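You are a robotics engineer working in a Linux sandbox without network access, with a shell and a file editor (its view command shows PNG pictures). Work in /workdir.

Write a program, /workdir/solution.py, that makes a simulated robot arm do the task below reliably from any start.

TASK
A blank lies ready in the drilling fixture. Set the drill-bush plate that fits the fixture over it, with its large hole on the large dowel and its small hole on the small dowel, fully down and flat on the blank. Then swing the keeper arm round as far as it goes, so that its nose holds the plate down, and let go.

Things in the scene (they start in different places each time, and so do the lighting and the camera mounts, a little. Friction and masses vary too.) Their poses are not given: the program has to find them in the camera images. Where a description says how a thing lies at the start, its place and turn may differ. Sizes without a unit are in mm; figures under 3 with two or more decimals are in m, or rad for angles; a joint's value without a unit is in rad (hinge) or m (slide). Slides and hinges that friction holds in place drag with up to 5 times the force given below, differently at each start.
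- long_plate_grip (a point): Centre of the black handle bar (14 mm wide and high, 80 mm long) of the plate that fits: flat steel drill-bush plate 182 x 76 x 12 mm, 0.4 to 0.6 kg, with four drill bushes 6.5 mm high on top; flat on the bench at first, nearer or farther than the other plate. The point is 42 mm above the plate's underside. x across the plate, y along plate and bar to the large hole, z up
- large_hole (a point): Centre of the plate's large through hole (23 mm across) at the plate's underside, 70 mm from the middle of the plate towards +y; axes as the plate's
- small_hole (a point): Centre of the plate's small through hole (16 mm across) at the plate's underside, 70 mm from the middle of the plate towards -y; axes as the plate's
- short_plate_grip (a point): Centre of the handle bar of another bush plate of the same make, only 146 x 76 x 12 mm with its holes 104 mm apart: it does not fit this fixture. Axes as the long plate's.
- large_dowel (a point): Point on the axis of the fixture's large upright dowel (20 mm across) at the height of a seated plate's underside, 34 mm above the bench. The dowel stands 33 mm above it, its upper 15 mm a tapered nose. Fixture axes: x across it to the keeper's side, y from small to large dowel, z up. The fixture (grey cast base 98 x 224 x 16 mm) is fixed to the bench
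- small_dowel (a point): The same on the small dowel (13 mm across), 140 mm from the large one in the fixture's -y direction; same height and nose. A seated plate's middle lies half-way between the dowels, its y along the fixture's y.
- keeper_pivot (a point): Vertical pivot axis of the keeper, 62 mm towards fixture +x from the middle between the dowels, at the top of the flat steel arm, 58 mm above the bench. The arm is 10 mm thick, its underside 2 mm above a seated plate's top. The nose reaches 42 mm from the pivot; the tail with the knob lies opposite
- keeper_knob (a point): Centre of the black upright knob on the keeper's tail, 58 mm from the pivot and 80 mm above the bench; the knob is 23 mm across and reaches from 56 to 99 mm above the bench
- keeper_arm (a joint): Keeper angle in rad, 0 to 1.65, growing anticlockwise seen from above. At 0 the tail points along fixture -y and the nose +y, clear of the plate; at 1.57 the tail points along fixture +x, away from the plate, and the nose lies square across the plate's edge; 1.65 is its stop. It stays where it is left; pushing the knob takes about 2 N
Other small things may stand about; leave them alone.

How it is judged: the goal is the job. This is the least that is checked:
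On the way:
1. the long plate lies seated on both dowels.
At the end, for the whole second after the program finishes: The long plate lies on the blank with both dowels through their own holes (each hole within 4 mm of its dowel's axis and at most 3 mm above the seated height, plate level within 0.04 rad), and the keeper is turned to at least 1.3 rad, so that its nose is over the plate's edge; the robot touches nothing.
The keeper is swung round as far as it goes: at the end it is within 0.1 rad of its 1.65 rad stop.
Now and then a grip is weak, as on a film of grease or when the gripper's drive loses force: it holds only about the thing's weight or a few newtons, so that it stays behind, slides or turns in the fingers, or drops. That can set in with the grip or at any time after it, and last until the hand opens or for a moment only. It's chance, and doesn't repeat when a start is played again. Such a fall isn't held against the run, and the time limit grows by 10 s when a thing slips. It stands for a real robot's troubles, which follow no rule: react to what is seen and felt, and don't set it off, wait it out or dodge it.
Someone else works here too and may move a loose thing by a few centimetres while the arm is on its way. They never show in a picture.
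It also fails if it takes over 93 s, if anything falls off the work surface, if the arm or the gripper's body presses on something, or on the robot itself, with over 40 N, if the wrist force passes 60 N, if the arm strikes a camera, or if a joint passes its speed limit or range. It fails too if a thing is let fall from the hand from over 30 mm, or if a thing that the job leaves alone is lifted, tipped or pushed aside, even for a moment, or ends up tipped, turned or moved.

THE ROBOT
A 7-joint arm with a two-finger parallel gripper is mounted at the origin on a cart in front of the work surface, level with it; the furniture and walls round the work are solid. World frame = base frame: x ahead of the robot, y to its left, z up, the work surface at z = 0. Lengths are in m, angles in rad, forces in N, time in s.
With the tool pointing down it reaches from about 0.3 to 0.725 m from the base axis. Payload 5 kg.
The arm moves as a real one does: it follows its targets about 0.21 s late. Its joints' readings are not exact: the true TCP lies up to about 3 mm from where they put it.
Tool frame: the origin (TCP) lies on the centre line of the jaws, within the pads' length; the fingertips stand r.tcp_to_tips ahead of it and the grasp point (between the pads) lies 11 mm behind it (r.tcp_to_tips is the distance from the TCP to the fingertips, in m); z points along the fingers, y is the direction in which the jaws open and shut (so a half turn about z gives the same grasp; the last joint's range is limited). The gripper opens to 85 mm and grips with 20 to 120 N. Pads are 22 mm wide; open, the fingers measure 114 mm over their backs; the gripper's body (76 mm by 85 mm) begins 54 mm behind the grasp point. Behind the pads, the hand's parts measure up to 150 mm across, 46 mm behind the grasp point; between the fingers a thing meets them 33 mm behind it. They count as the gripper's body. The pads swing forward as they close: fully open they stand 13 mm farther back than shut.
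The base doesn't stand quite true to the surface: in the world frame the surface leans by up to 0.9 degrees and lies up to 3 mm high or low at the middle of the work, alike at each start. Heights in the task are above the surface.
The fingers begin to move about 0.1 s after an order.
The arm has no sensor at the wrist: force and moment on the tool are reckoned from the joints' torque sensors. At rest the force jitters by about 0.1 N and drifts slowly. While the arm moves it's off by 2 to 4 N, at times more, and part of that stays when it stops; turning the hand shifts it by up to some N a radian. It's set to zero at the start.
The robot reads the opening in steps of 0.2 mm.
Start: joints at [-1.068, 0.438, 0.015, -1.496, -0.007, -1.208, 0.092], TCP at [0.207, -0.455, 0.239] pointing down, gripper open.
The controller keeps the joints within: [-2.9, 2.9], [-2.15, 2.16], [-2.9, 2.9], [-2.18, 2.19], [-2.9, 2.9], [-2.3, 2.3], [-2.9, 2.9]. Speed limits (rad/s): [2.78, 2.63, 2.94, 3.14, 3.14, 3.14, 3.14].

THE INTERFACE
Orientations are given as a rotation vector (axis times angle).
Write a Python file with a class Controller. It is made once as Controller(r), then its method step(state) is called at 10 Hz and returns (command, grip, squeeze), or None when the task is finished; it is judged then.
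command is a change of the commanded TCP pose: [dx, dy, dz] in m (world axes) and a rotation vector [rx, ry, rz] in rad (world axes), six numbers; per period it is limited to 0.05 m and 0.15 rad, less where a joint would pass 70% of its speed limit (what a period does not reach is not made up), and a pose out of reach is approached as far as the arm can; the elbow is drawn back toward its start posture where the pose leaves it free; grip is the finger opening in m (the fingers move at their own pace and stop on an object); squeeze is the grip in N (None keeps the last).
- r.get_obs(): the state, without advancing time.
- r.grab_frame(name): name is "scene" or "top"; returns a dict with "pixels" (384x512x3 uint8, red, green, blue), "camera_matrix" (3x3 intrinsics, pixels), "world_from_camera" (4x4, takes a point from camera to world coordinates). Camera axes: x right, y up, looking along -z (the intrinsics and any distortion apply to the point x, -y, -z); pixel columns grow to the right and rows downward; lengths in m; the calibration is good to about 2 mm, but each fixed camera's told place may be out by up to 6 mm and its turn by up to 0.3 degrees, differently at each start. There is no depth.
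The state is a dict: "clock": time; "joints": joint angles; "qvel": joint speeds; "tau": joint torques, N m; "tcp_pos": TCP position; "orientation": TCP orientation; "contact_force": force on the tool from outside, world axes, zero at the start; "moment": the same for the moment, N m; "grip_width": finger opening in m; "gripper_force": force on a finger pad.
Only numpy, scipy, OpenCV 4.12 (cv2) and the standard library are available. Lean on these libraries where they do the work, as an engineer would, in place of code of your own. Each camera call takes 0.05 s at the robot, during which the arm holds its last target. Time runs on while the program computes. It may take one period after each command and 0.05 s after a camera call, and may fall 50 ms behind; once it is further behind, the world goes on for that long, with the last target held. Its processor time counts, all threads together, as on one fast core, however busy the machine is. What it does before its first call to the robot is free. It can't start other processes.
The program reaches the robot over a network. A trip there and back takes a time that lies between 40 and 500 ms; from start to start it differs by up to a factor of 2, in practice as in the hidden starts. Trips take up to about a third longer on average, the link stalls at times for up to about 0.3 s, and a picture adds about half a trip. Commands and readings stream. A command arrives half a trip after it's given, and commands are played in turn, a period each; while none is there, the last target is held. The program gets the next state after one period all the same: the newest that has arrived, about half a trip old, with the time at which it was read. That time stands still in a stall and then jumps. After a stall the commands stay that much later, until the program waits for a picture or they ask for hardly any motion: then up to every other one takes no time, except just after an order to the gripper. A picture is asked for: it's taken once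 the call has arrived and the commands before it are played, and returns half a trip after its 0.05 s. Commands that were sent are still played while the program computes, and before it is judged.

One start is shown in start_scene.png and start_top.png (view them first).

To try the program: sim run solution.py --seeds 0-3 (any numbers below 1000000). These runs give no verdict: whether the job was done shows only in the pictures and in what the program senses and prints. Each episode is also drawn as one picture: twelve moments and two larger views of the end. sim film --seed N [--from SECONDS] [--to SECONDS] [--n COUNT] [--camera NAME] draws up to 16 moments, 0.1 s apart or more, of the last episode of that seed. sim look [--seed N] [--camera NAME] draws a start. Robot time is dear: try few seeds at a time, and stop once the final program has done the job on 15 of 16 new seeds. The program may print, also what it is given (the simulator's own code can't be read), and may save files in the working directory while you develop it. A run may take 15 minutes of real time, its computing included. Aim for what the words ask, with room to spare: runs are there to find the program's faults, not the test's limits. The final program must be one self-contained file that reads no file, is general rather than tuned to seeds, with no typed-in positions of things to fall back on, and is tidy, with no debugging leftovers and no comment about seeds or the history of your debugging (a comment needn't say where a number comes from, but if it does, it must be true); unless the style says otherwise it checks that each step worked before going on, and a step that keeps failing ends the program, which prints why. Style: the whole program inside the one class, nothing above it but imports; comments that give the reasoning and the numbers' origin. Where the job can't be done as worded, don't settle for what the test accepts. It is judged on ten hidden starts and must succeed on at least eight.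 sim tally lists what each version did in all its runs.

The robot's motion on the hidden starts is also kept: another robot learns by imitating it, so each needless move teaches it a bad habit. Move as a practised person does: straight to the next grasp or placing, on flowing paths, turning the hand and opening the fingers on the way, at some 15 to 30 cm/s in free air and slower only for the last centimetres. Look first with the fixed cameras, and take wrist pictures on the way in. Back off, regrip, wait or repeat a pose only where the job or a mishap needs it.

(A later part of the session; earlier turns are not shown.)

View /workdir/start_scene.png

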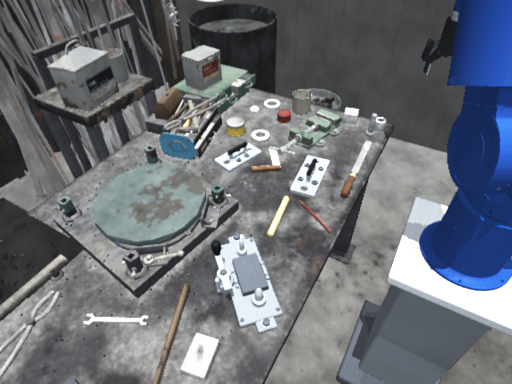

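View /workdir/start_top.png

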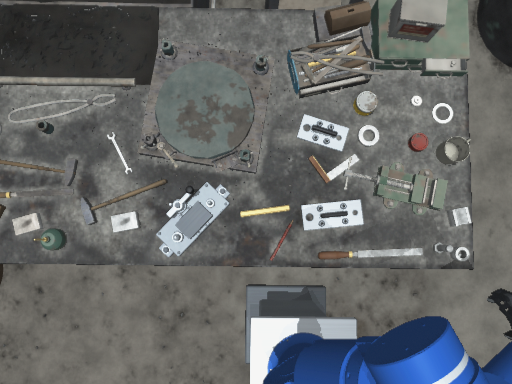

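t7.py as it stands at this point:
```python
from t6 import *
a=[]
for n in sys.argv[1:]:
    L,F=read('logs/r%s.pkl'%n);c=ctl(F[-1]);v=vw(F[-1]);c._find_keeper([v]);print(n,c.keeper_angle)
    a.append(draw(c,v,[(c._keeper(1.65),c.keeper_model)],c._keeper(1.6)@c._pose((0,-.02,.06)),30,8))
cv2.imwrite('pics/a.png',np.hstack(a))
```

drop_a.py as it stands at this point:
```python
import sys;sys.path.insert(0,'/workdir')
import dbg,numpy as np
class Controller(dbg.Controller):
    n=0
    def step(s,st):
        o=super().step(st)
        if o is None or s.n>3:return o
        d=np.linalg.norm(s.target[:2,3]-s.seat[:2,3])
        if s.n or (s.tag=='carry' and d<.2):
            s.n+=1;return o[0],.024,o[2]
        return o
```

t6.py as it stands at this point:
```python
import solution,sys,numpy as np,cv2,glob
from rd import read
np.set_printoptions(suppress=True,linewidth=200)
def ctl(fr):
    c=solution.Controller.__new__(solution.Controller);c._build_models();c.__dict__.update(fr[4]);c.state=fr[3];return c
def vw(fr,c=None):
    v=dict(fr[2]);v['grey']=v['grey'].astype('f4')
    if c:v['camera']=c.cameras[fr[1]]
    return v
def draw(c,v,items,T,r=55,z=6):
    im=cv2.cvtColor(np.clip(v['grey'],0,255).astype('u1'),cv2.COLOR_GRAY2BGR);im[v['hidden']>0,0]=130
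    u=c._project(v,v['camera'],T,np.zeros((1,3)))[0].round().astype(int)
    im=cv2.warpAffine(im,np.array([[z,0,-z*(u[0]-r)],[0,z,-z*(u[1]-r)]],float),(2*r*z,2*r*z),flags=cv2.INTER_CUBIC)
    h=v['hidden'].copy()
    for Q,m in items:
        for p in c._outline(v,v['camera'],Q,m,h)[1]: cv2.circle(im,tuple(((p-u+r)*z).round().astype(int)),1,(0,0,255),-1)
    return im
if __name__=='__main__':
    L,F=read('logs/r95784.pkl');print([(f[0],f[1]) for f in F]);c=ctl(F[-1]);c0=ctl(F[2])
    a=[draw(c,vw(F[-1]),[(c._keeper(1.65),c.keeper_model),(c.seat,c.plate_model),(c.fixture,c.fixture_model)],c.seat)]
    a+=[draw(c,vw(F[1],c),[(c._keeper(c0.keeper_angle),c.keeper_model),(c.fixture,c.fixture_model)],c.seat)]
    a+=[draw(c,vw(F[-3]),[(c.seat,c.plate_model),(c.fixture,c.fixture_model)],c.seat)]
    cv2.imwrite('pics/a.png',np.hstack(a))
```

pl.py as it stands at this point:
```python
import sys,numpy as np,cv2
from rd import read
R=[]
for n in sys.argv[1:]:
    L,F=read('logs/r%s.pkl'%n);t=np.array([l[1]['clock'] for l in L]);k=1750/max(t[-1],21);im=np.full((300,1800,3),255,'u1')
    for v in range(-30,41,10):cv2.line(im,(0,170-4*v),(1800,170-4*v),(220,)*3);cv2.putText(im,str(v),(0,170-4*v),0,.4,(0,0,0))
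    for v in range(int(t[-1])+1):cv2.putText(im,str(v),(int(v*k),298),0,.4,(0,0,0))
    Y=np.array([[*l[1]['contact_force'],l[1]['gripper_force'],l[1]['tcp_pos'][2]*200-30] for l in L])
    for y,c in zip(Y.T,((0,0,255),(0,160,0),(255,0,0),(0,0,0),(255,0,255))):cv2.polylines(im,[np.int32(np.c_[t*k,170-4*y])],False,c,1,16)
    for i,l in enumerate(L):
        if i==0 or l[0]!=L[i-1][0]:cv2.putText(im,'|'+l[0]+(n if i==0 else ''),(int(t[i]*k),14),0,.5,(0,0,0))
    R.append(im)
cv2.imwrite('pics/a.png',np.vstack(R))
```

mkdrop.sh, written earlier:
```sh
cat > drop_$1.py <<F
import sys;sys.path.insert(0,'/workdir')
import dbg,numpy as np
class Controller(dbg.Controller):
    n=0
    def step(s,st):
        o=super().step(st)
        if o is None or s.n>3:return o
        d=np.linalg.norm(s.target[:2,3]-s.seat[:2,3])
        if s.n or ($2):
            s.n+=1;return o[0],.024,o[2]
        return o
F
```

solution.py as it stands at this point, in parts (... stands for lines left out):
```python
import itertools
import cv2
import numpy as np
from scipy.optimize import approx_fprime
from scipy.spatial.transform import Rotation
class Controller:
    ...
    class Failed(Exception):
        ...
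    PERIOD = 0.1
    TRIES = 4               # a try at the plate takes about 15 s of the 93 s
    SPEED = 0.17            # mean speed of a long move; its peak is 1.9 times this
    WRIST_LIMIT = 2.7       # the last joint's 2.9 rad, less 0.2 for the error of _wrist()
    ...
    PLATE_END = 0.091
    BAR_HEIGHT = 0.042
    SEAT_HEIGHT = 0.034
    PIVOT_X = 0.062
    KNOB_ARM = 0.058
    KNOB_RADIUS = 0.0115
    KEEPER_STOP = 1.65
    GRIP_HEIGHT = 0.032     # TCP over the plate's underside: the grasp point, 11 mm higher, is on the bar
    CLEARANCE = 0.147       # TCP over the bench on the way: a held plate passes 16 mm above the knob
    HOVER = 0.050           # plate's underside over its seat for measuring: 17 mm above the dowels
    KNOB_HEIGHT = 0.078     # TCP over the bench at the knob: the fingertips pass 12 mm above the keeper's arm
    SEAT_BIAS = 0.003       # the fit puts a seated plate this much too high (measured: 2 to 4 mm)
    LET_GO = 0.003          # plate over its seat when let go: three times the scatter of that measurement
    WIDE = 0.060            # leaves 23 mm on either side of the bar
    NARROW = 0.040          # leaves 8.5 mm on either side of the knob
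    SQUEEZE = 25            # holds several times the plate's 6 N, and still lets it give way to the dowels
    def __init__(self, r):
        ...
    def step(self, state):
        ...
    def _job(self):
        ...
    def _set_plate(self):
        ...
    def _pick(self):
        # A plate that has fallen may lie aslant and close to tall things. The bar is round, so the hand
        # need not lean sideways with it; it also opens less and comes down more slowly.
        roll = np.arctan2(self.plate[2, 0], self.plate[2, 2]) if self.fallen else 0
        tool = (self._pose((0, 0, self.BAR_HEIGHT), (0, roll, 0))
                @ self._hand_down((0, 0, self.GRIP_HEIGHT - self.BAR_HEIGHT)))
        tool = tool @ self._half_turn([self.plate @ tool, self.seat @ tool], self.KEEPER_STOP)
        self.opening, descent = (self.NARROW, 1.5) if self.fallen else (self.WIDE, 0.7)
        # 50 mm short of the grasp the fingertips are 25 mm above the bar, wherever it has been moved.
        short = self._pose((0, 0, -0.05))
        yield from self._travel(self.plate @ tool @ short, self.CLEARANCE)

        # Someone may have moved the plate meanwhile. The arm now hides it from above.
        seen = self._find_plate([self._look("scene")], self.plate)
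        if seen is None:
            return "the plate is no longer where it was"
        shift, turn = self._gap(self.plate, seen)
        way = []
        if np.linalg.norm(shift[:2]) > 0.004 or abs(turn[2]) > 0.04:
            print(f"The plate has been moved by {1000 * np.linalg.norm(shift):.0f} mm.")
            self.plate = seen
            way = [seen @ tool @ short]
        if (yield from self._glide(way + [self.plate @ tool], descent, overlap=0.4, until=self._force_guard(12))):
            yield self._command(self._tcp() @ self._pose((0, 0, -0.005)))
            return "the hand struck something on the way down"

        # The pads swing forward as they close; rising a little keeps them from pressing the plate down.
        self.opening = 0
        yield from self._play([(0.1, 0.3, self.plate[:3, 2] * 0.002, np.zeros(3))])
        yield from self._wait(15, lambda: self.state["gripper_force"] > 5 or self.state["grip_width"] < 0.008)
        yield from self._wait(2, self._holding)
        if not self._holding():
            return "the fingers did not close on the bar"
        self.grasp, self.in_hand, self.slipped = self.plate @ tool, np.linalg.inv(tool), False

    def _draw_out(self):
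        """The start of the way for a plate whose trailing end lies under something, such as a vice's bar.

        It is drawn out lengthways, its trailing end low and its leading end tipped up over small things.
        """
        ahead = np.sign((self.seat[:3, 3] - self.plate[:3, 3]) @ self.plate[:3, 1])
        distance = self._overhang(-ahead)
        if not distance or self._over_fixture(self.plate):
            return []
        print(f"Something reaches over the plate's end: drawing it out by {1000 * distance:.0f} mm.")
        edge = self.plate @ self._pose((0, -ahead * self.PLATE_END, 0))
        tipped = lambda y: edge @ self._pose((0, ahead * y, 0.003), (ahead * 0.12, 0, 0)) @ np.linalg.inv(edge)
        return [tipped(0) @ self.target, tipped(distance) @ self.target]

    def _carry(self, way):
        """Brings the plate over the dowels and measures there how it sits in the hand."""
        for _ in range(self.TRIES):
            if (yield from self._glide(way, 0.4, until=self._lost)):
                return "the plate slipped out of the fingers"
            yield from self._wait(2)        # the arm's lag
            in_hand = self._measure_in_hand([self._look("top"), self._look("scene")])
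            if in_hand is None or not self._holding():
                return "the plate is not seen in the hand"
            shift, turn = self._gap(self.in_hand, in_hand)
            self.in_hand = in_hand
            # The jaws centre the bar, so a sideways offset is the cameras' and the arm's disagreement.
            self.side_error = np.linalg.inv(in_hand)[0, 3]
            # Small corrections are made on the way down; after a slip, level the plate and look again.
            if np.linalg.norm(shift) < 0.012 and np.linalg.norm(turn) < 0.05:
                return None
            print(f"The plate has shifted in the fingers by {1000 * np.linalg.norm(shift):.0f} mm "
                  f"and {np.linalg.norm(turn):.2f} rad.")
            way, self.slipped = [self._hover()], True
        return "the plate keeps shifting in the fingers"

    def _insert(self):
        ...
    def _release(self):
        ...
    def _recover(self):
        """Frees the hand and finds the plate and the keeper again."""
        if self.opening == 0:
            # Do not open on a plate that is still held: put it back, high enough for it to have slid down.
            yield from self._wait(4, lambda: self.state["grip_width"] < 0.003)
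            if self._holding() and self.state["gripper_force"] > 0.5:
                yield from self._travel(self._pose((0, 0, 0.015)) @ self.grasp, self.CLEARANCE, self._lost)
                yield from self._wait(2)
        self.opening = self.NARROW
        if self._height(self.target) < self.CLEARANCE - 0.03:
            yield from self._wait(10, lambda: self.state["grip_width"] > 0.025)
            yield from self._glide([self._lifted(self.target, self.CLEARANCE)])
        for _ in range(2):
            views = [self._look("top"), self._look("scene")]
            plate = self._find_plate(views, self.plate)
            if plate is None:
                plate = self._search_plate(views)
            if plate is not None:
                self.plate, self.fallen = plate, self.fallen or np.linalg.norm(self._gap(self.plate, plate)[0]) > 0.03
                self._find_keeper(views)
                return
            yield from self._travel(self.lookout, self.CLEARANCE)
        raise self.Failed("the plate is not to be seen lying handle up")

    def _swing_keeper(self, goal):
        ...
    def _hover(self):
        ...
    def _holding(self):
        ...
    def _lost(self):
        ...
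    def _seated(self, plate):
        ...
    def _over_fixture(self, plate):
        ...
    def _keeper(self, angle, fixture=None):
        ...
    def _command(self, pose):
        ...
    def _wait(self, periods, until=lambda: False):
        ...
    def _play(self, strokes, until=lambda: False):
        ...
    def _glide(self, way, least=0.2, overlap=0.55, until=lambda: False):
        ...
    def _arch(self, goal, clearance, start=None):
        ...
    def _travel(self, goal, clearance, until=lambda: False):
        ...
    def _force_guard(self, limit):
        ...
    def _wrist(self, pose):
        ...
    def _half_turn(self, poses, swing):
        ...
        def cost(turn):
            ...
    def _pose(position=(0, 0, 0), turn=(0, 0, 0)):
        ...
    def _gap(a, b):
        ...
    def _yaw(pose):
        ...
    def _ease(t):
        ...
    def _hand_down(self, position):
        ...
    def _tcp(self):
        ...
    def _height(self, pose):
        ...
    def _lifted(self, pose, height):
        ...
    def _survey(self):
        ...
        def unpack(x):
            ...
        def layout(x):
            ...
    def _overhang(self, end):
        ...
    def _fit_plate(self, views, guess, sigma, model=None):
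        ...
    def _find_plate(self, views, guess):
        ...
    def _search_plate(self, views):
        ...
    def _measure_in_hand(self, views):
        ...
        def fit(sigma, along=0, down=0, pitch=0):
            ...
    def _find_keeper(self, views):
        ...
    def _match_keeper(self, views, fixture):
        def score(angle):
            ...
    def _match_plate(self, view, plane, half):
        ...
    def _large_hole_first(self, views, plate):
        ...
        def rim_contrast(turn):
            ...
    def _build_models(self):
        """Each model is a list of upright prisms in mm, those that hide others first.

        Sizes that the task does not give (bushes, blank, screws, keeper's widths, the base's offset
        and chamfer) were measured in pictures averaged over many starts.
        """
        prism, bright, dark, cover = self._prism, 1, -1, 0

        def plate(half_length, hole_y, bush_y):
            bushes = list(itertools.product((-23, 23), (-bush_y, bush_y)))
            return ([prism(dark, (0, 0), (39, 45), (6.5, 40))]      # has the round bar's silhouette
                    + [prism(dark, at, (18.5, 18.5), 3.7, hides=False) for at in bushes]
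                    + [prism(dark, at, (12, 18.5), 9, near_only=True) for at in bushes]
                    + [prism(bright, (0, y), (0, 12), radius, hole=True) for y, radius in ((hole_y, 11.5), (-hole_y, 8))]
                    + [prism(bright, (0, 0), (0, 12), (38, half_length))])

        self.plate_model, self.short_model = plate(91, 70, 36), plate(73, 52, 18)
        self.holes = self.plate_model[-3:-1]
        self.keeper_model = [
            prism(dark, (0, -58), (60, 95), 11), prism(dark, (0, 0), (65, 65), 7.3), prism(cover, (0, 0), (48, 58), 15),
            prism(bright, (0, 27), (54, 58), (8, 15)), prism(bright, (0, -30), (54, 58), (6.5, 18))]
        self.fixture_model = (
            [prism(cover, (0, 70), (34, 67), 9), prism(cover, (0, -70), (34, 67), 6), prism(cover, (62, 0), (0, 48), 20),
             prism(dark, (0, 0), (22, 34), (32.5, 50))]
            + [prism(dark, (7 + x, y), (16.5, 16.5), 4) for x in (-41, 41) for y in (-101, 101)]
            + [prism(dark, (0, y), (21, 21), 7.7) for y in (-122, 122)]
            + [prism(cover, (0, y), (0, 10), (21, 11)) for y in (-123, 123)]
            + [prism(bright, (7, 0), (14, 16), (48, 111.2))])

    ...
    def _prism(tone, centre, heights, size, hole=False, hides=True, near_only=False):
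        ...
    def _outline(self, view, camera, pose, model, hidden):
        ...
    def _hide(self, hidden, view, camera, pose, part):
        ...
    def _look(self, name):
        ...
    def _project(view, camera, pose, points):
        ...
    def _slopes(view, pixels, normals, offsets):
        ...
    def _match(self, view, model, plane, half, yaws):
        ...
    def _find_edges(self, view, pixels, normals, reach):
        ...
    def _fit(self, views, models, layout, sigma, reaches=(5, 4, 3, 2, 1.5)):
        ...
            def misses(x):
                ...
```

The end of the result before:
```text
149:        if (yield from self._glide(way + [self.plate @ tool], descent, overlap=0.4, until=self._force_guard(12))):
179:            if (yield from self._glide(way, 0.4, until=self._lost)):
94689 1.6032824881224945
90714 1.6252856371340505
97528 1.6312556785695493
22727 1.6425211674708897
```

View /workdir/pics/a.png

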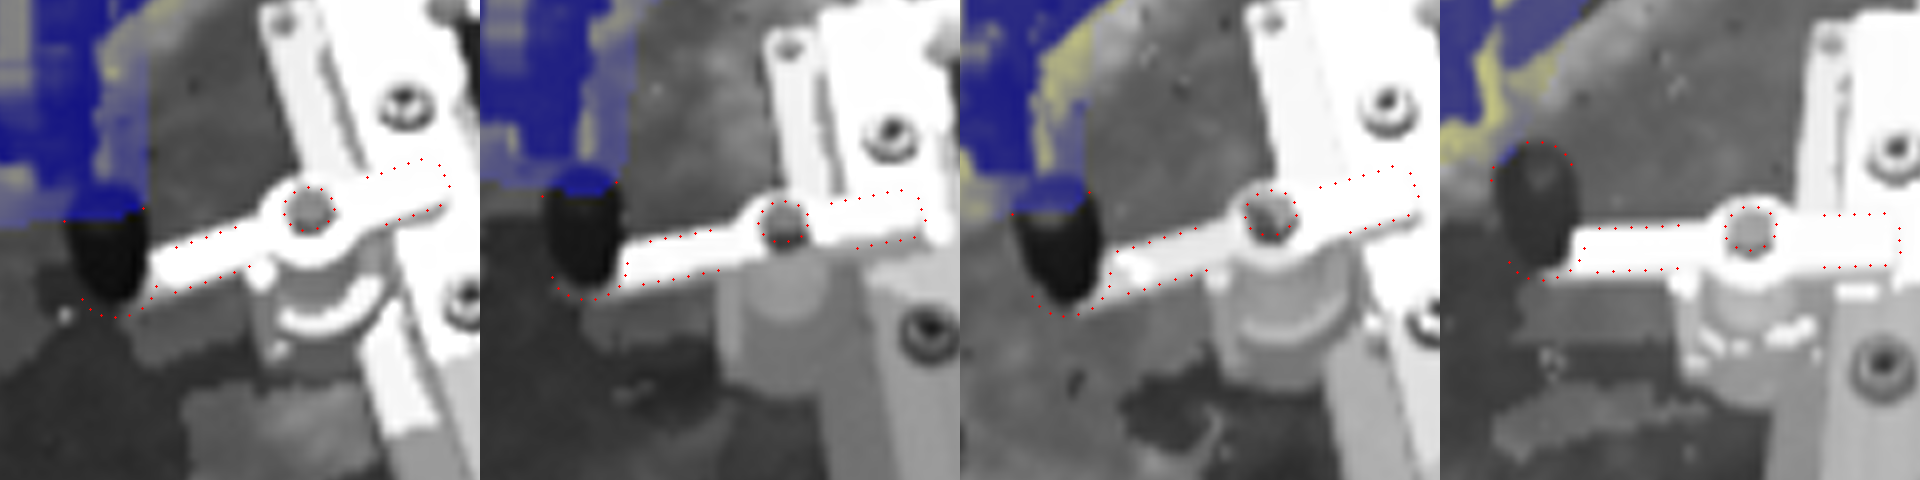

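```bash
cd /workdir; sed -i 's/prism(dark, (0, -58), (60, 95), 11)/prism(dark, (0, -58), (68, 94), 11)/; s/self.side_error = np.linalg.inv(in_hand)\[0, 3\]/self.side_error = np.linalg.solve(in_hand, [0, 0, self.GRIP_HEIGHT - self.BAR_HEIGHT, 1])[0]/' solution.py; python3 t7.py 94689 90714 97528 22727 47078 68485
sh mkdrop.sh d "s.tag=='carry' and d<.012"; sim run drop_a.py --seeds 4-4; sim run drop_d.py --seeds 14-15
```

```text
94689 1.6143866035700636
90714 1.6444317059032922
97528 1.6395246822919385
22727 1.6409674433786858
47078 1.6262483580490643
68485 1.6331391310471464
seed 4: ran (37.98 s, 1.34 s of it while the program computed)
  peaks (forces smoothed over 0.04 s; joint_speed as a share of its limit): {'wrist_N': 51.8, 'joint_speed': 0.34}
  printed:
    logs/r47146.pkl
    5.2 pick _find_plate [ 0.1  0.   0.  -1.  -0.5  8. ] [0.95]
    Something reaches over the plate's end: drawing it out by 43 mm.
    8.9 s: the plate slipped out of the fingers.
    9.9 recover _find_plate [  9.1   9.2  -1.4   3.1  -7.6 -16.1] [0.11]
    9.9 recover _find_plate [  6.1  -3.3  -6.4  30.1  -3.4 -83. ] [0.27]
    9.9 recover _find_keeper [2.2] [0.56]
    11.8 pick _find_plate [ 0.8 -0.2  0.   0.  -0.4 17.1] [0.95]
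    Something reaches over the plate's end: drawing it out by 61 mm.
    16.6 carry fit [ 5.9  2.6 -2.5 21.4  2.4 -6. ] [0.34]
    16.6 carry fit [ 6.9  1.9 -6.5 56.3 27.5 -1.4] [0.36]
    16.6 carry fit [  6.3  -1.5  -8.5 -90.1  24.8 -12.4] [0.37]
    16.6 carry fit [  6.7   3.3  -1.4 211.7  26.7  -4.7] [0.34]
    16.6 carry fit [ 6.7  2.1  1.7 77.7 32.4 -7. ] [0.36]
    16.6 carry fit [  6.1  -2.5  -5.5  20.4  32.3 -17.5] [0.34]
    16.6 carry fit [  6.8   0.9   6.4 241.3  26.4   0.2] [0.36]
    16.6 carry fit [   3.3    3.2   14.2 -198.6  -18.5  -29.8] [0.35]
    16.6 carry fit [   5.1   -1.3    3.4 -220.7   -5.5  -11.5] [0.36]
    16.6 carry fit [  3.4  -0.2  14.   -9.5 -11.6 -30.4] [0.33]
    16.6 carry fit [  5.1   1.    8.4 -73.7  -6.4  -5.7] [0.35]
    16.6 carry fit [   5.     1.9    9.3 -247.8  -10.5   -5.3] [0.33]
    16.6 carry fit [ 5.   0.8  7.4 97.8 -3.5 -3.6] [0.35]
    16.6 carry fit [ 7.3  2.  -3.3 23.4 42.4 -5.3] [0.35]
    16.6 carry fit [   7.3    0.8   -3.2 -157.9   37.3   -9.8] [0.35]
    16.6 carry fit [   6.6    3.     0.4 -120.6   34.6  -33.7] [0.36]
    16.6 carry fit [ 7.3  2.1  7.9 19.8 40.2 -4.2] [0.36]
    16.6 carry fit [  7.2   0.5   1.  -59.2  40.4  -8.7] [0.36]
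    16.6 carry fit [  6.1  -1.9   5.2 -58.6  33.7 -21.7] [0.34]
    16.6 carry fit [ 5.9  3.5 -2.8  4.2  2.5 -6.8] [0.33]
    16.6 s: the plate is not seen in the hand.
    21.2 recover _find_plate [  -2.4   -5.2    0.2  -42.7 -113.7   49.5] [0.51]
    21.2 recover _find_plate [   6.5   -6.    -2.5  -42.8 -146.6   34.9] [0.97]
    21.2 recover _find_keeper [44.8] [0.92]
    22.5 pick _find_plate [ 0.1 -0.1  0.   0.3 -1.   0.7] [0.98]
    Something reaches over the plate's end: drawing it out by 61 mm.
    27.5 carry fit [-0.3  1.8 -0.4 18.1 -6.3 -5.8] [0.91]
    27.5 carry fit [-0.4  2.2  0.4  2.9 -7.1 -6.2] [0.91]
    30.6 release _find_plate [-1.6  0.2  0.6 13.1 10.3  3.5] [0.87]
    36.6 swing_keeper _find_keeper [-8.2] [0.49]
    Done: plate seated, keeper seen at 1.64 rad, stop felt: True.
seed 4 drawn, picture: /workdir/pics/film_33_4.png
1 run
seed 14: ran (19.62 s, 1.89 s of it while the program computed)
  peaks (forces smoothed over 0.04 s; joint_speed as a share of its limit): {'wrist_N': 5.88, 'joint_speed': 0.32}
  printed:
    logs/r64152.pkl
    4.1 pick _find_plate [-0.1  0.1  0.   0.9 -0.8 -0.1] [0.95]
    8.8 s: the plate slipped out of the fingers.
    10.0 recover _find_plate [ 10.    8.4   4.8  -5.    4.9 133.5] [0.14]
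    10.0 recover _find_plate [  2.7  -5.   -0.8 -27.1  22.5 -57.2] [0.32]
    17.0 recover _find_plate [12.2 -7.1  0.7 27.6  5.1 71.4] [0.15]
    17.0 recover _find_plate [ -7.9  -3.8   2.8  59.9   4.7 176.4] [0.22]
    Stopped: the plate is not to be seen lying handle up.
seed 15: ran (19.44 s, 2.73 s of it while the program computed)
  peaks (forces smoothed over 0.04 s; joint_speed as a share of its limit): {'wrist_N': 6.5, 'joint_speed': 0.3}
  printed:
    logs/r79802.pkl
    4.3 pick _find_plate [-0.3  0.7  0.  -0.2 -1.  -2. ] [0.94]
    8.4 s: the plate slipped out of the fingers.
    9.9 recover _find_plate [  3.8  11.4   4.8 -31.4 -51.6  36.2] [0.17]
    9.9 recover _find_plate [ -0.7  -6.4  -5.2 -17.2 -17.2  40.1] [0.32]
    16.4 recover _find_plate [  2.5  10.2   0.6 -19.3 -19.5 112.1] [0.16]
    16.4 recover _find_plate [  1.4   1.8   4.6  -1.1 -42.3  -7.7] [0.21]
    Stopped: the plate is not to be seen lying handle up.
seed 14 drawn, picture: /workdir/pics/film_35_14.png
seed 15 drawn, picture: /workdir/pics/film_35_15.png
2 run
```

```bash
cd /workdir; cat > t12.py <<'E'
from t6 import *
rows=[]
for n,I in(('64152',(-2,-1)),('79802',(-2,-1)),('47146',(3,4)),('47146',(6,7))):
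    L,F=read('logs/r%s.pkl'%n);c=ctl(F[I[1]]);T=c.seat@c._pose((0.02,-.05,0)) if I[0]<0 or I[0]==6 else ctl(F[5]).plate
    rows.append(np.vstack([draw(c,vw(F[i]),[] if n!='47146' else [(T if I[0]==3 else F[i][2]['tcp']@c.in_hand,c.plate_model)],T,60,4) for i in I]))
cv2.imwrite('pics/b.png',np.hstack(rows))
E
python3 t12.py; python3 pl.py 47146
```

View /workdir/pics/b.png

View /workdir/pics/a.png

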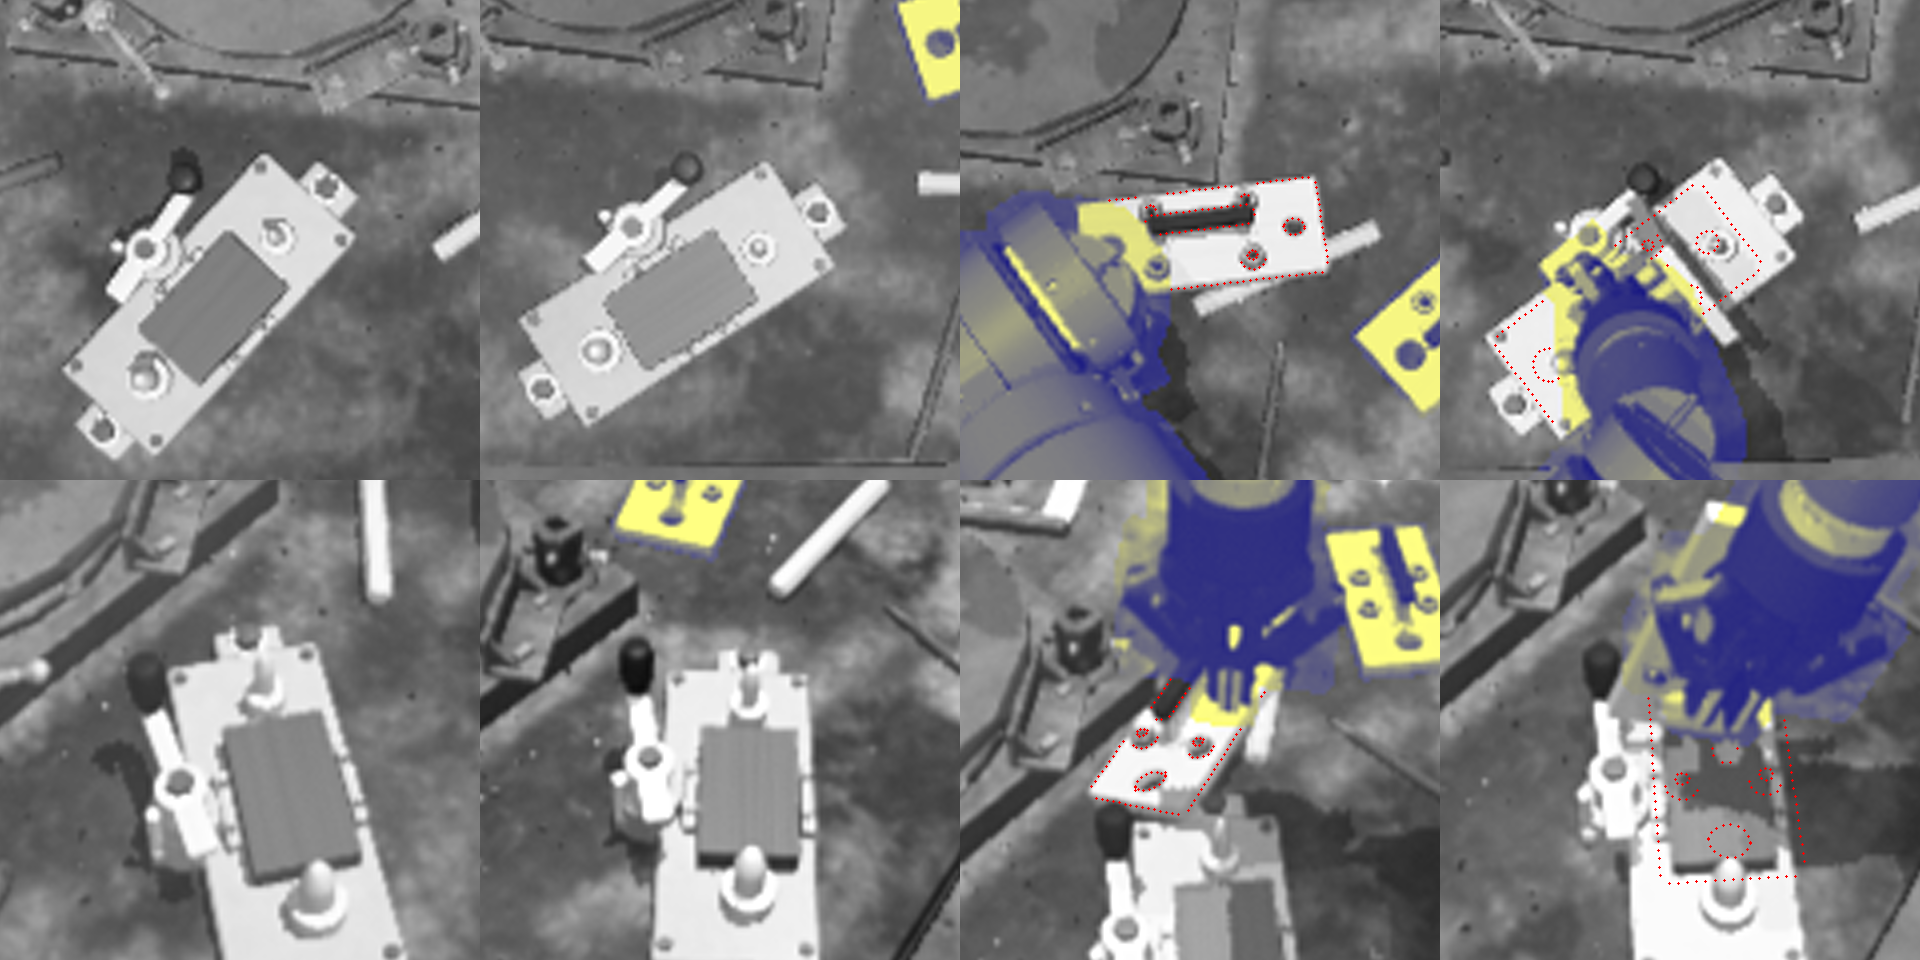

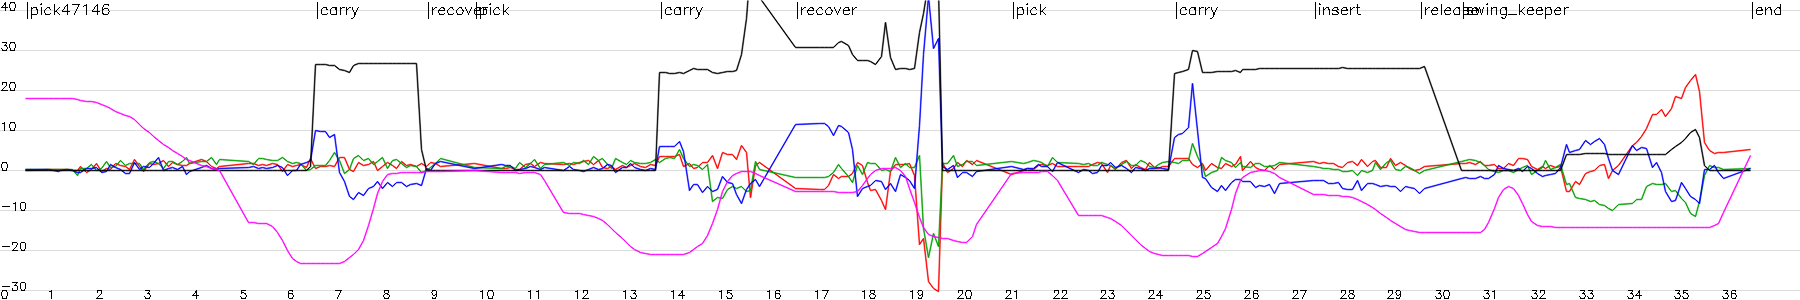

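```bash
cd /workdir; sim film --seed 14 --from 8.3 --to 10.3 --n 12; sim film --seed 15 --from 7.9 --to 9.9 --n 12
```

View /workdir/pics/film_35_14.png

View /workdir/pics/film_35_15.png

```text
picture: /workdir/pics/part_2_14.png
picture: /workdir/pics/part_3_15.png
```

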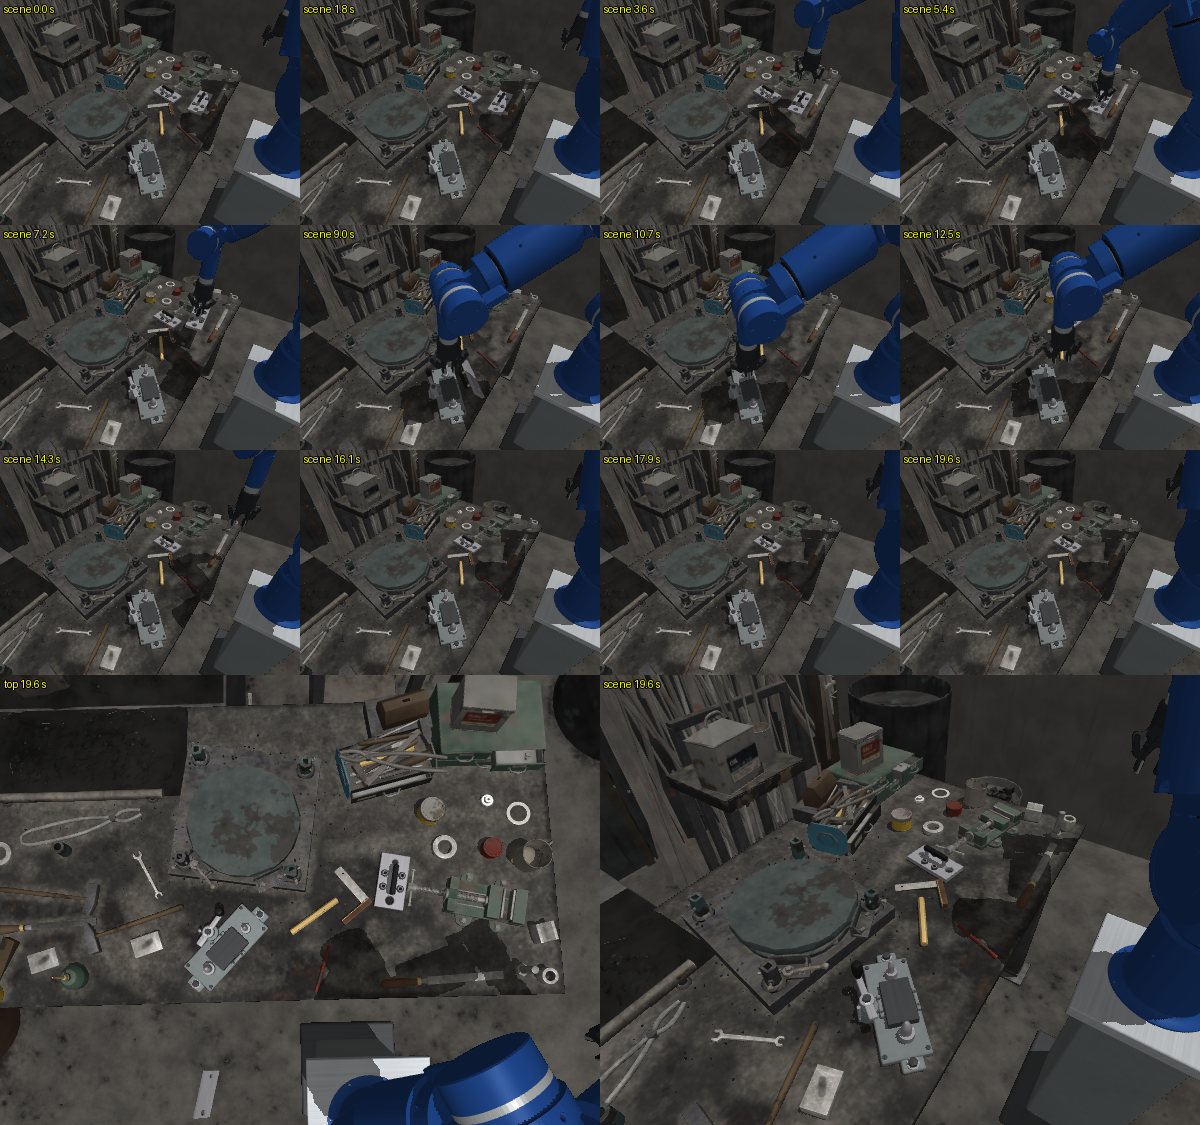

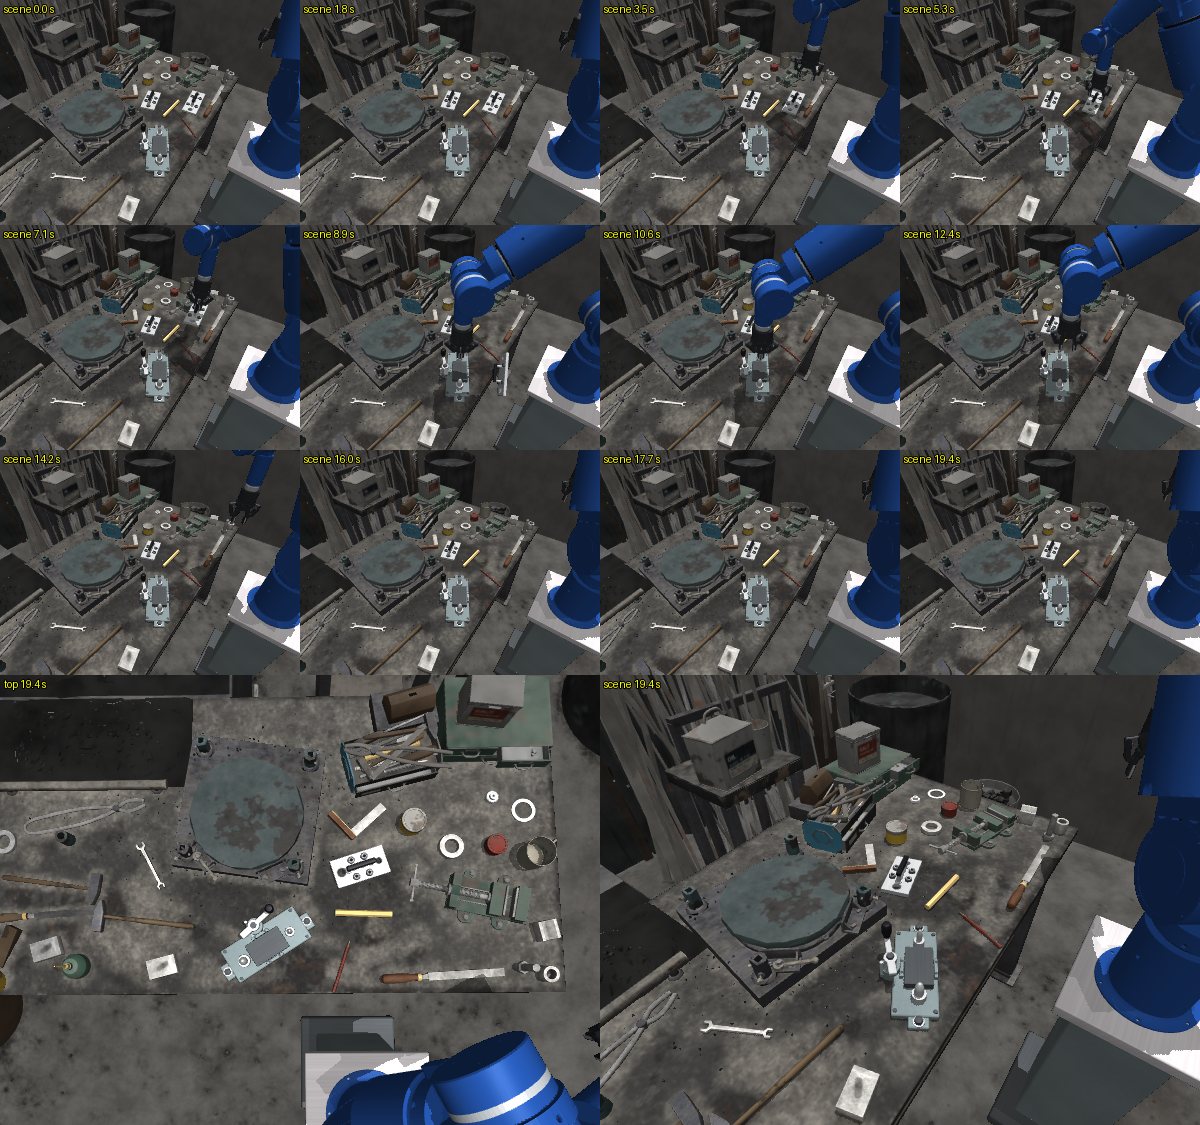

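```bash
cd /workdir; python3 - <<'E'
s=open('solution.py').read()
def rep(a,b):
    global s
    assert s.count(a)==1,a
    s=s.replace(a,b)
rep("self.plate[2, 2]) if self.fallen else 0","self.plate[2, 2])")
rep("if not distance or self._over_fixture(self.plate):","if not distance or self.fallen:     # beside a fallen plate the way ahead may not be free")
rep("""            if (yield from self._glide(way, 0.4, until=self._lost)):""","""            # A fallen plate may lie against the fixture, so it is lifted clear before it moves on.
            if (yield from self._glide(way, 0.4, 0.2 if self.fallen else 0.55, self._lost)):""")
rep("""                self.plate, self.fallen = plate, self.fallen or np.linalg.norm(self._gap(self.plate, plate)[0]) > 0.03
""","""                self.fallen |= np.linalg.norm(plate[:3, 3] - self.plate[:3, 3]) > 0.03
                self.plate = plate
""")
open('solution.py','w').write(s)
E
sed -n 1,345p solution.py; awk 'length>120{print FILENAME": "FNR" "length}' solution.py
```

```text
import itertools

import cv2
import numpy as np
from scipy.optimize import approx_fprime
from scipy.spatial.transform import Rotation


class Controller:
    """Sets the long drill-bush plate on the fixture's dowels and swings the keeper over it.

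    Poses are 4x4 matrices. The job is a generator that yields one command per period.

    A camera's told pose can put a thing 10 mm off, while a hole has 1.5 mm of play on its dowel.
    So outline models are fitted to both pictures at once, which makes the cameras agree with each
    other, and the plate is measured again in the hand just above the dowels. What is left of the
    cameras' error is then the same for plate and fixture, and cancels.

    The arm is stiff (25 N/mm, measured) and a force is answered some 0.5 s late, so feeling for the
    blank would press too hard. The plate is lowered down the dowels to a measured height just short of
    it and let go there. The keeper is pushed by one finger, which is springy, so its stop can be felt.
    """

    class Failed(Exception):
        """The job cannot go on; the message says why."""

    PERIOD = 0.1
    TRIES = 4               # a try at the plate takes about 15 s of the 93 s
    SPEED = 0.17            # mean speed of a long move; its peak is 1.9 times this
    WRIST_LIMIT = 2.7       # the last joint's 2.9 rad, less 0.2 for the error of _wrist()

    # From the task's description.
    PLATE_END = 0.091
    BAR_HEIGHT = 0.042
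    SEAT_HEIGHT = 0.034
    PIVOT_X = 0.062
    KNOB_ARM = 0.058
    KNOB_RADIUS = 0.0115
    KEEPER_STOP = 1.65

    GRIP_HEIGHT = 0.032     # TCP over the plate's underside: the grasp point, 11 mm higher, is on the bar
    CLEARANCE = 0.147       # TCP over the bench on the way: a held plate passes 16 mm above the knob
    HOVER = 0.050           # plate's underside over its seat for measuring: 17 mm above the dowels
    KNOB_HEIGHT = 0.078     # TCP over the bench at the knob: the fingertips pass 12 mm above the keeper's arm
    SEAT_BIAS = 0.003       # the fit puts a seated plate this much too high (measured: 2 to 4 mm)
    LET_GO = 0.003          # plate over its seat when let go: three times the scatter of that measurement
    WIDE = 0.060            # leaves 23 mm on either side of the bar
    NARROW = 0.040          # leaves 8.5 mm on either side of the knob
    SQUEEZE = 25            # holds several times the plate's 6 N, and still lets it give way to the dowels

    def __init__(self, r):
        cv2.setNumThreads(1)
        self.r = r
        self._build_models()
        self.state = r.get_obs()
        self.target = self._tcp()           # the commanded TCP pose
        self.lookout = self._tcp()          # from the start pose the arm hides nothing
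        self.opening = self.state["grip_width"]
        x, y = self.state["tcp_pos"][:2]
        self.wrist_zero = self.state["joints"][6] - np.arctan2(y, x) + self._yaw(self.target)
        self.first_view = None              # the bench from above, before the arm hides it
        self.cameras = {}                   # corrected camera poses
        self.surface = self.fixture = self.seat = self.plate = self.keeper_angle = None
        self.grasp = None                   # the TCP pose at which the plate was picked up
        self.in_hand = None                 # the plate's pose in the tool frame
        self.fallen = False                 # whether it has fallen away from its place
        self.slipped = False                # whether it has shifted in the fingers
        self.side_error = 0                 # what the arm must add to the cameras' fixture x
        self.job = self._job()

    def step(self, state):
        self.state = state
        try:
            return next(self.job, None)
        except self.Failed as reason:
            print(f"Stopped: {reason}.")
            return None

    # ------------------------------------------------------------------ the job

    def _job(self):
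        self._survey()
        for _ in range(self.TRIES):
            mishap = yield from self._set_plate()
            if not mishap:
                break
            print(f"{self.state['clock']:.1f} s: {mishap}.")
            yield from self._recover()
            if self._seated(self.plate):
                break
        else:
            raise self.Failed(f"the plate was not seated in {self.TRIES} tries")

        for _ in range(self.TRIES):
            felt = yield from self._swing_keeper(self.KEEPER_STOP)
            self._find_keeper([self._look("scene")])
            # The picture gives the angle to about 0.04 rad; without the stop felt it must be that near.
            if self.keeper_angle > self.KEEPER_STOP - (0.09 if felt else 0.04):
                print(f"Done: plate seated, keeper seen at {self.keeper_angle:.2f} rad, stop felt: {felt}.")
                return
            print(f"{self.state['clock']:.1f} s: the keeper stands at only {self.keeper_angle:.2f} rad.")
        raise self.Failed("the keeper does not go round to its stop")

    def _set_plate(self):
        """One try from the resting plate to the seated one. Each step returns its mishap, if it had one."""
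        # Beyond 0.35 rad the nose (42 mm long, 16 wide, pivot 24 mm from the plate's edge) is in the way.
        if self.keeper_angle > 0.33 and not self._over_fixture(self.plate):
            yield from self._swing_keeper(0)
        mishap = yield from self._pick()
        if mishap:
            return mishap
        way = self._draw_out()
        way += self._arch(self._hover(), self.CLEARANCE, *way[-1:])
        for _ in range(2):
            mishap = yield from self._carry(way)
            if mishap:
                return mishap
            mishap = yield from self._insert()
            if not mishap:
                return (yield from self._release())
            if not self._holding():
                break
            print(f"{self.state['clock']:.1f} s: {mishap}.")
            way = [self._hover()]       # straight back up, to measure again
        return mishap

    def _pick(self):
        # A plate that has fallen may lie aslant and close to tall things. The bar is round, so the hand
        # need not lean sideways with it; it also opens less and comes down more slowly.
        roll = np.arctan2(self.plate[2, 0], self.plate[2, 2])
        tool = (self._pose((0, 0, self.BAR_HEIGHT), (0, roll, 0))
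                @ self._hand_down((0, 0, self.GRIP_HEIGHT - self.BAR_HEIGHT)))
        tool = tool @ self._half_turn([self.plate @ tool, self.seat @ tool], self.KEEPER_STOP)
        self.opening, descent = (self.NARROW, 1.5) if self.fallen else (self.WIDE, 0.7)
        # 50 mm short of the grasp the fingertips are 25 mm above the bar, wherever it has been moved.
        short = self._pose((0, 0, -0.05))
        yield from self._travel(self.plate @ tool @ short, self.CLEARANCE)

        # Someone may have moved the plate meanwhile. The arm now hides it from above.
        seen = self._find_plate([self._look("scene")], self.plate)
        if seen is None:
            return "the plate is no longer where it was"
        shift, turn = self._gap(self.plate, seen)
        way = []
        if np.linalg.norm(shift[:2]) > 0.004 or abs(turn[2]) > 0.04:
            print(f"The plate has been moved by {1000 * np.linalg.norm(shift):.0f} mm.")
            self.plate = seen
            way = [seen @ tool @ short]
        if (yield from self._glide(way + [self.plate @ tool], descent, overlap=0.4, until=self._force_guard(12))):
            yield self._command(self._tcp() @ self._pose((0, 0, -0.005)))
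            return "the hand struck something on the way down"

        # The pads swing forward as they close; rising a little keeps them from pressing the plate down.
        self.opening = 0
        yield from self._play([(0.1, 0.3, self.plate[:3, 2] * 0.002, np.zeros(3))])
        yield from self._wait(15, lambda: self.state["gripper_force"] > 5 or self.state["grip_width"] < 0.008)
        yield from self._wait(2, self._holding)
        if not self._holding():
            return "the fingers did not close on the bar"
        self.grasp, self.in_hand, self.slipped = self.plate @ tool, np.linalg.inv(tool), False

    def _draw_out(self):
        """The start of the way for a plate whose trailing end lies under something, such as a vice's bar.

        It is drawn out lengthways, its trailing end low and its leading end tipped up over small things.
        """
        ahead = np.sign((self.seat[:3, 3] - self.plate[:3, 3]) @ self.plate[:3, 1])
        distance = self._overhang(-ahead)
        if not distance or self.fallen:     # beside a fallen plate the way ahead may not be free
            return []
        print(f"Something reaches over the plate's end: drawing it out by {1000 * distance:.0f} mm.")
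        edge = self.plate @ self._pose((0, -ahead * self.PLATE_END, 0))
        tipped = lambda y: edge @ self._pose((0, ahead * y, 0.003), (ahead * 0.12, 0, 0)) @ np.linalg.inv(edge)
        return [tipped(0) @ self.target, tipped(distance) @ self.target]

    def _carry(self, way):
        """Brings the plate over the dowels and measures there how it sits in the hand."""
        for _ in range(self.TRIES):
            # A fallen plate may lie against the fixture, so it is lifted clear before it moves on.
            if (yield from self._glide(way, 0.4, 0.2 if self.fallen else 0.55, self._lost)):
                return "the plate slipped out of the fingers"
            yield from self._wait(2)        # the arm's lag
            in_hand = self._measure_in_hand([self._look("top"), self._look("scene")])
            if in_hand is None or not self._holding():
                return "the plate is not seen in the hand"
            shift, turn = self._gap(self.in_hand, in_hand)
            self.in_hand = in_hand
            # The jaws centre the bar, so a sideways offset is the cameras' and the arm's disagreement.
            self.side_error = np.linalg.solve(in_hand, [0, 0, self.GRIP_HEIGHT - self.BAR_HEIGHT, 1])[0]
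            # Small corrections are made on the way down; after a slip, level the plate and look again.
            if np.linalg.norm(shift) < 0.012 and np.linalg.norm(turn) < 0.05:
                return None
            print(f"The plate has shifted in the fingers by {1000 * np.linalg.norm(shift):.0f} mm "
                  f"and {np.linalg.norm(turn):.2f} rad.")
            way, self.slipped = [self._hover()], True
        return "the plate keeps shifting in the fingers"

    def _insert(self):
        # After a slip the plate's pitch is less sure, and with it the height of its middle.
        goal = self.seat @ self._pose((0, 0, self.LET_GO * (2 if self.slipped else 1))) @ np.linalg.inv(self.in_hand)
        normal = self.seat[:3, 2]
        height = lambda pose: (pose[:3, 3] - goal[:3, 3]) @ normal
        pressed = self._force_guard(10)
        stop = lambda: pressed() or self._lost()
        # The sideways correction is over within 0.6 s, before the plate reaches the dowels' tips.
        aligned = self._pose(normal * height(self.target)) @ goal
        touched = yield from self._play([(0, 0.6, *self._gap(self.target, aligned)),
                                         (0, 2.0, *self._gap(aligned, goal))], stop)
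        if not touched:
            touched = yield from self._wait(2, stop)
        if not self._holding():
            return "the plate slipped out of the fingers"
        if touched:
            # Take back the part of the command that the arm could not follow.
            yield self._command(self._pose(normal * (height(self._tcp()) - height(self.target))) @ self.target)
        if touched and height(self._tcp()) > 0.012:
            return "the plate caught on a dowel"

    def _release(self):
        """Lets go, and uses the time the fingers need for a look at the plate."""
        self.opening = self.NARROW
        yield from self._wait(2)
        plate = self._find_plate([self._look("top"), self._look("scene")], self.seat)
        if plate is None or not self._seated(plate):
            return "the plate does not lie on its seat"
        self.plate = plate
        yield from self._wait(10, lambda: self.state["grip_width"] > self.NARROW - 0.01)

    def _recover(self):
        """Frees the hand and finds the plate and the keeper again."""
        if self.opening == 0:
            # Do not open on a plate that is still held: put it back, high enough for it to have slid down.
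            yield from self._wait(4, lambda: self.state["grip_width"] < 0.003)
            if self._holding() and self.state["gripper_force"] > 0.5:
                yield from self._travel(self._pose((0, 0, 0.015)) @ self.grasp, self.CLEARANCE, self._lost)
                yield from self._wait(2)
        self.opening = self.NARROW
        if self._height(self.target) < self.CLEARANCE - 0.03:
            yield from self._wait(10, lambda: self.state["grip_width"] > 0.025)
            yield from self._glide([self._lifted(self.target, self.CLEARANCE)])
        for _ in range(2):
            views = [self._look("top"), self._look("scene")]
            plate = self._find_plate(views, self.plate)
            if plate is None:
                plate = self._search_plate(views)
            if plate is not None:
                self.fallen |= np.linalg.norm(plate[:3, 3] - self.plate[:3, 3]) > 0.03
                self.plate = plate
                self._find_keeper(views)
                return
            yield from self._travel(self.lookout, self.CLEARANCE)
        raise self.Failed("the plate is not to be seen lying handle up")

    def _swing_keeper(self, goal):
        """Straddles the knob and turns the hand about the pivot, so that one pad pushes it to its stop.

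        Unlike a grip, this leaves the knob free along the pad, so a few mm of error cost little force.
        Returns whether the stop was felt.
        """
        start = self.keeper_angle
        sense = np.sign(goal - start)
        # The pushing pad is kept in a plane through the pivot; then its friction cannot jam the keeper.
        # It starts `trail` behind the knob's centre and meets the knob after turning by `lead`.
        trail = sense * np.arcsin(self.NARROW / 2 / self.KNOB_ARM)
        lead = trail - sense * np.arcsin(self.KNOB_RADIUS / self.KNOB_ARM)
        tool = self._pose(turn=(0, 0, -trail)) @ self._hand_down(
            (sense * self.NARROW / 2, -self.KNOB_ARM * np.cos(trail - lead), self.KNOB_HEIGHT))
        tool = tool @ self._half_turn([self._keeper(start) @ tool], goal + 2 * lead - start)
        hand = lambda angle: self._keeper(angle, self.fixture @ self._pose((self.side_error, 0, 0))) @ tool
        self.opening = self.NARROW
        above = self.KNOB_HEIGHT + 0.045    # fingertips 16 mm above the knob
        angle, felt = start, False
        if not (yield from self._travel(hand(start), above, self._force_guard(20))):
            # One stroke to where the stop should be, running out into a crawl of 7 mm/s for up to 2.5 s.
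            # The finger gives 1 mm per 3 N (measured), so stopping 0.5 s late adds about 10 N.
            sweep = goal + lead - start
            duration, crawl = 0.3 + 1.1 * abs(sweep), sense * 0.12
            blocked, drag = self._force_guard(30), [1]
            for time in np.arange(self.PERIOD, duration + 2.5, self.PERIOD):
                push = self.state["gripper_force"]
                # The keeper's friction differs from start to start, so it is measured on the way.
                felt = bool(time > duration and push > 1.15 * np.median(drag) + 1.3)
                if felt or blocked():
                    break
                if time <= duration and push > 0.5:
                    drag.append(push)
                angle = start + self._ease(time / duration) * (sweep - crawl * duration) + crawl * time
                yield self._command(hand(angle))
            # Ease off at once by as much as the finger is bent, then centre the knob between the pads.
            yield self._command(hand(angle - sense * 0.1))
            angle -= lead + sense * 0.1
        # High enough for the scene camera to see the keeper under the hand.
        yield from self._glide([hand(angle), self._lifted(hand(angle), above + 0.05)], overlap=0.2)
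        self.keeper_angle = goal
        return felt

    def _hover(self):
        return self.seat @ self._pose((0, 0, self.HOVER)) @ np.linalg.inv(self.in_hand)

    def _holding(self):
        return 0.008 < self.state["grip_width"] < 0.018     # the bar is 14 mm wide

    def _lost(self):
        return not self._holding()

    def _seated(self, plate):
        """Within what the cameras resolve; off the dowels the plate would lie 20 mm higher at one end."""
        shift, turn = self._gap(self.seat, plate)
        return np.linalg.norm(shift[:2]) < 0.005 and shift[2] < 0.003 and np.linalg.norm(turn) < 0.04

    def _over_fixture(self, plate):
        return np.linalg.norm(plate[:2, 3] - self.fixture[:2, 3]) < 0.12

    def _keeper(self, angle, fixture=None):
        return (self.fixture if fixture is None else fixture) @ self._pose((self.PIVOT_X, 0, 0), (0, 0, angle))

    # ------------------------------------------------------------------ motion

    def _command(self, pose):
        change = np.r_[self._gap(self.target, pose)]
        self.target = pose
        return change, self.opening, self.SQUEEZE

    def _wait(self, periods, until=lambda: False):
        for _ in range(periods):
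            if until():
                return True
            yield self._command(self.target)
        return until()

    def _play(self, strokes, until=lambda: False):
        """Adds up overlapping minimum-jerk strokes (start, duration, shift, turn). True if `until` cut in."""
        origin = self.target
        end = max(start + duration for start, duration, _, _ in strokes)
        for time in self.PERIOD * np.arange(1, np.ceil(end / self.PERIOD - 1e-6) + 1):
            if until():
                return True
            pose = origin.copy()
            for start, duration, shift, turn in strokes:
                share = self._ease((time - start) / duration)
                pose[:3, 3] += share * shift
                pose[:3, :3] = cv2.Rodrigues(share * turn)[0] @ pose[:3, :3]
            yield self._command(pose)
        return False

solution.py: 365 123
solution.py: 560 121
solution.py: 590 121
solution.py: 599 121
```

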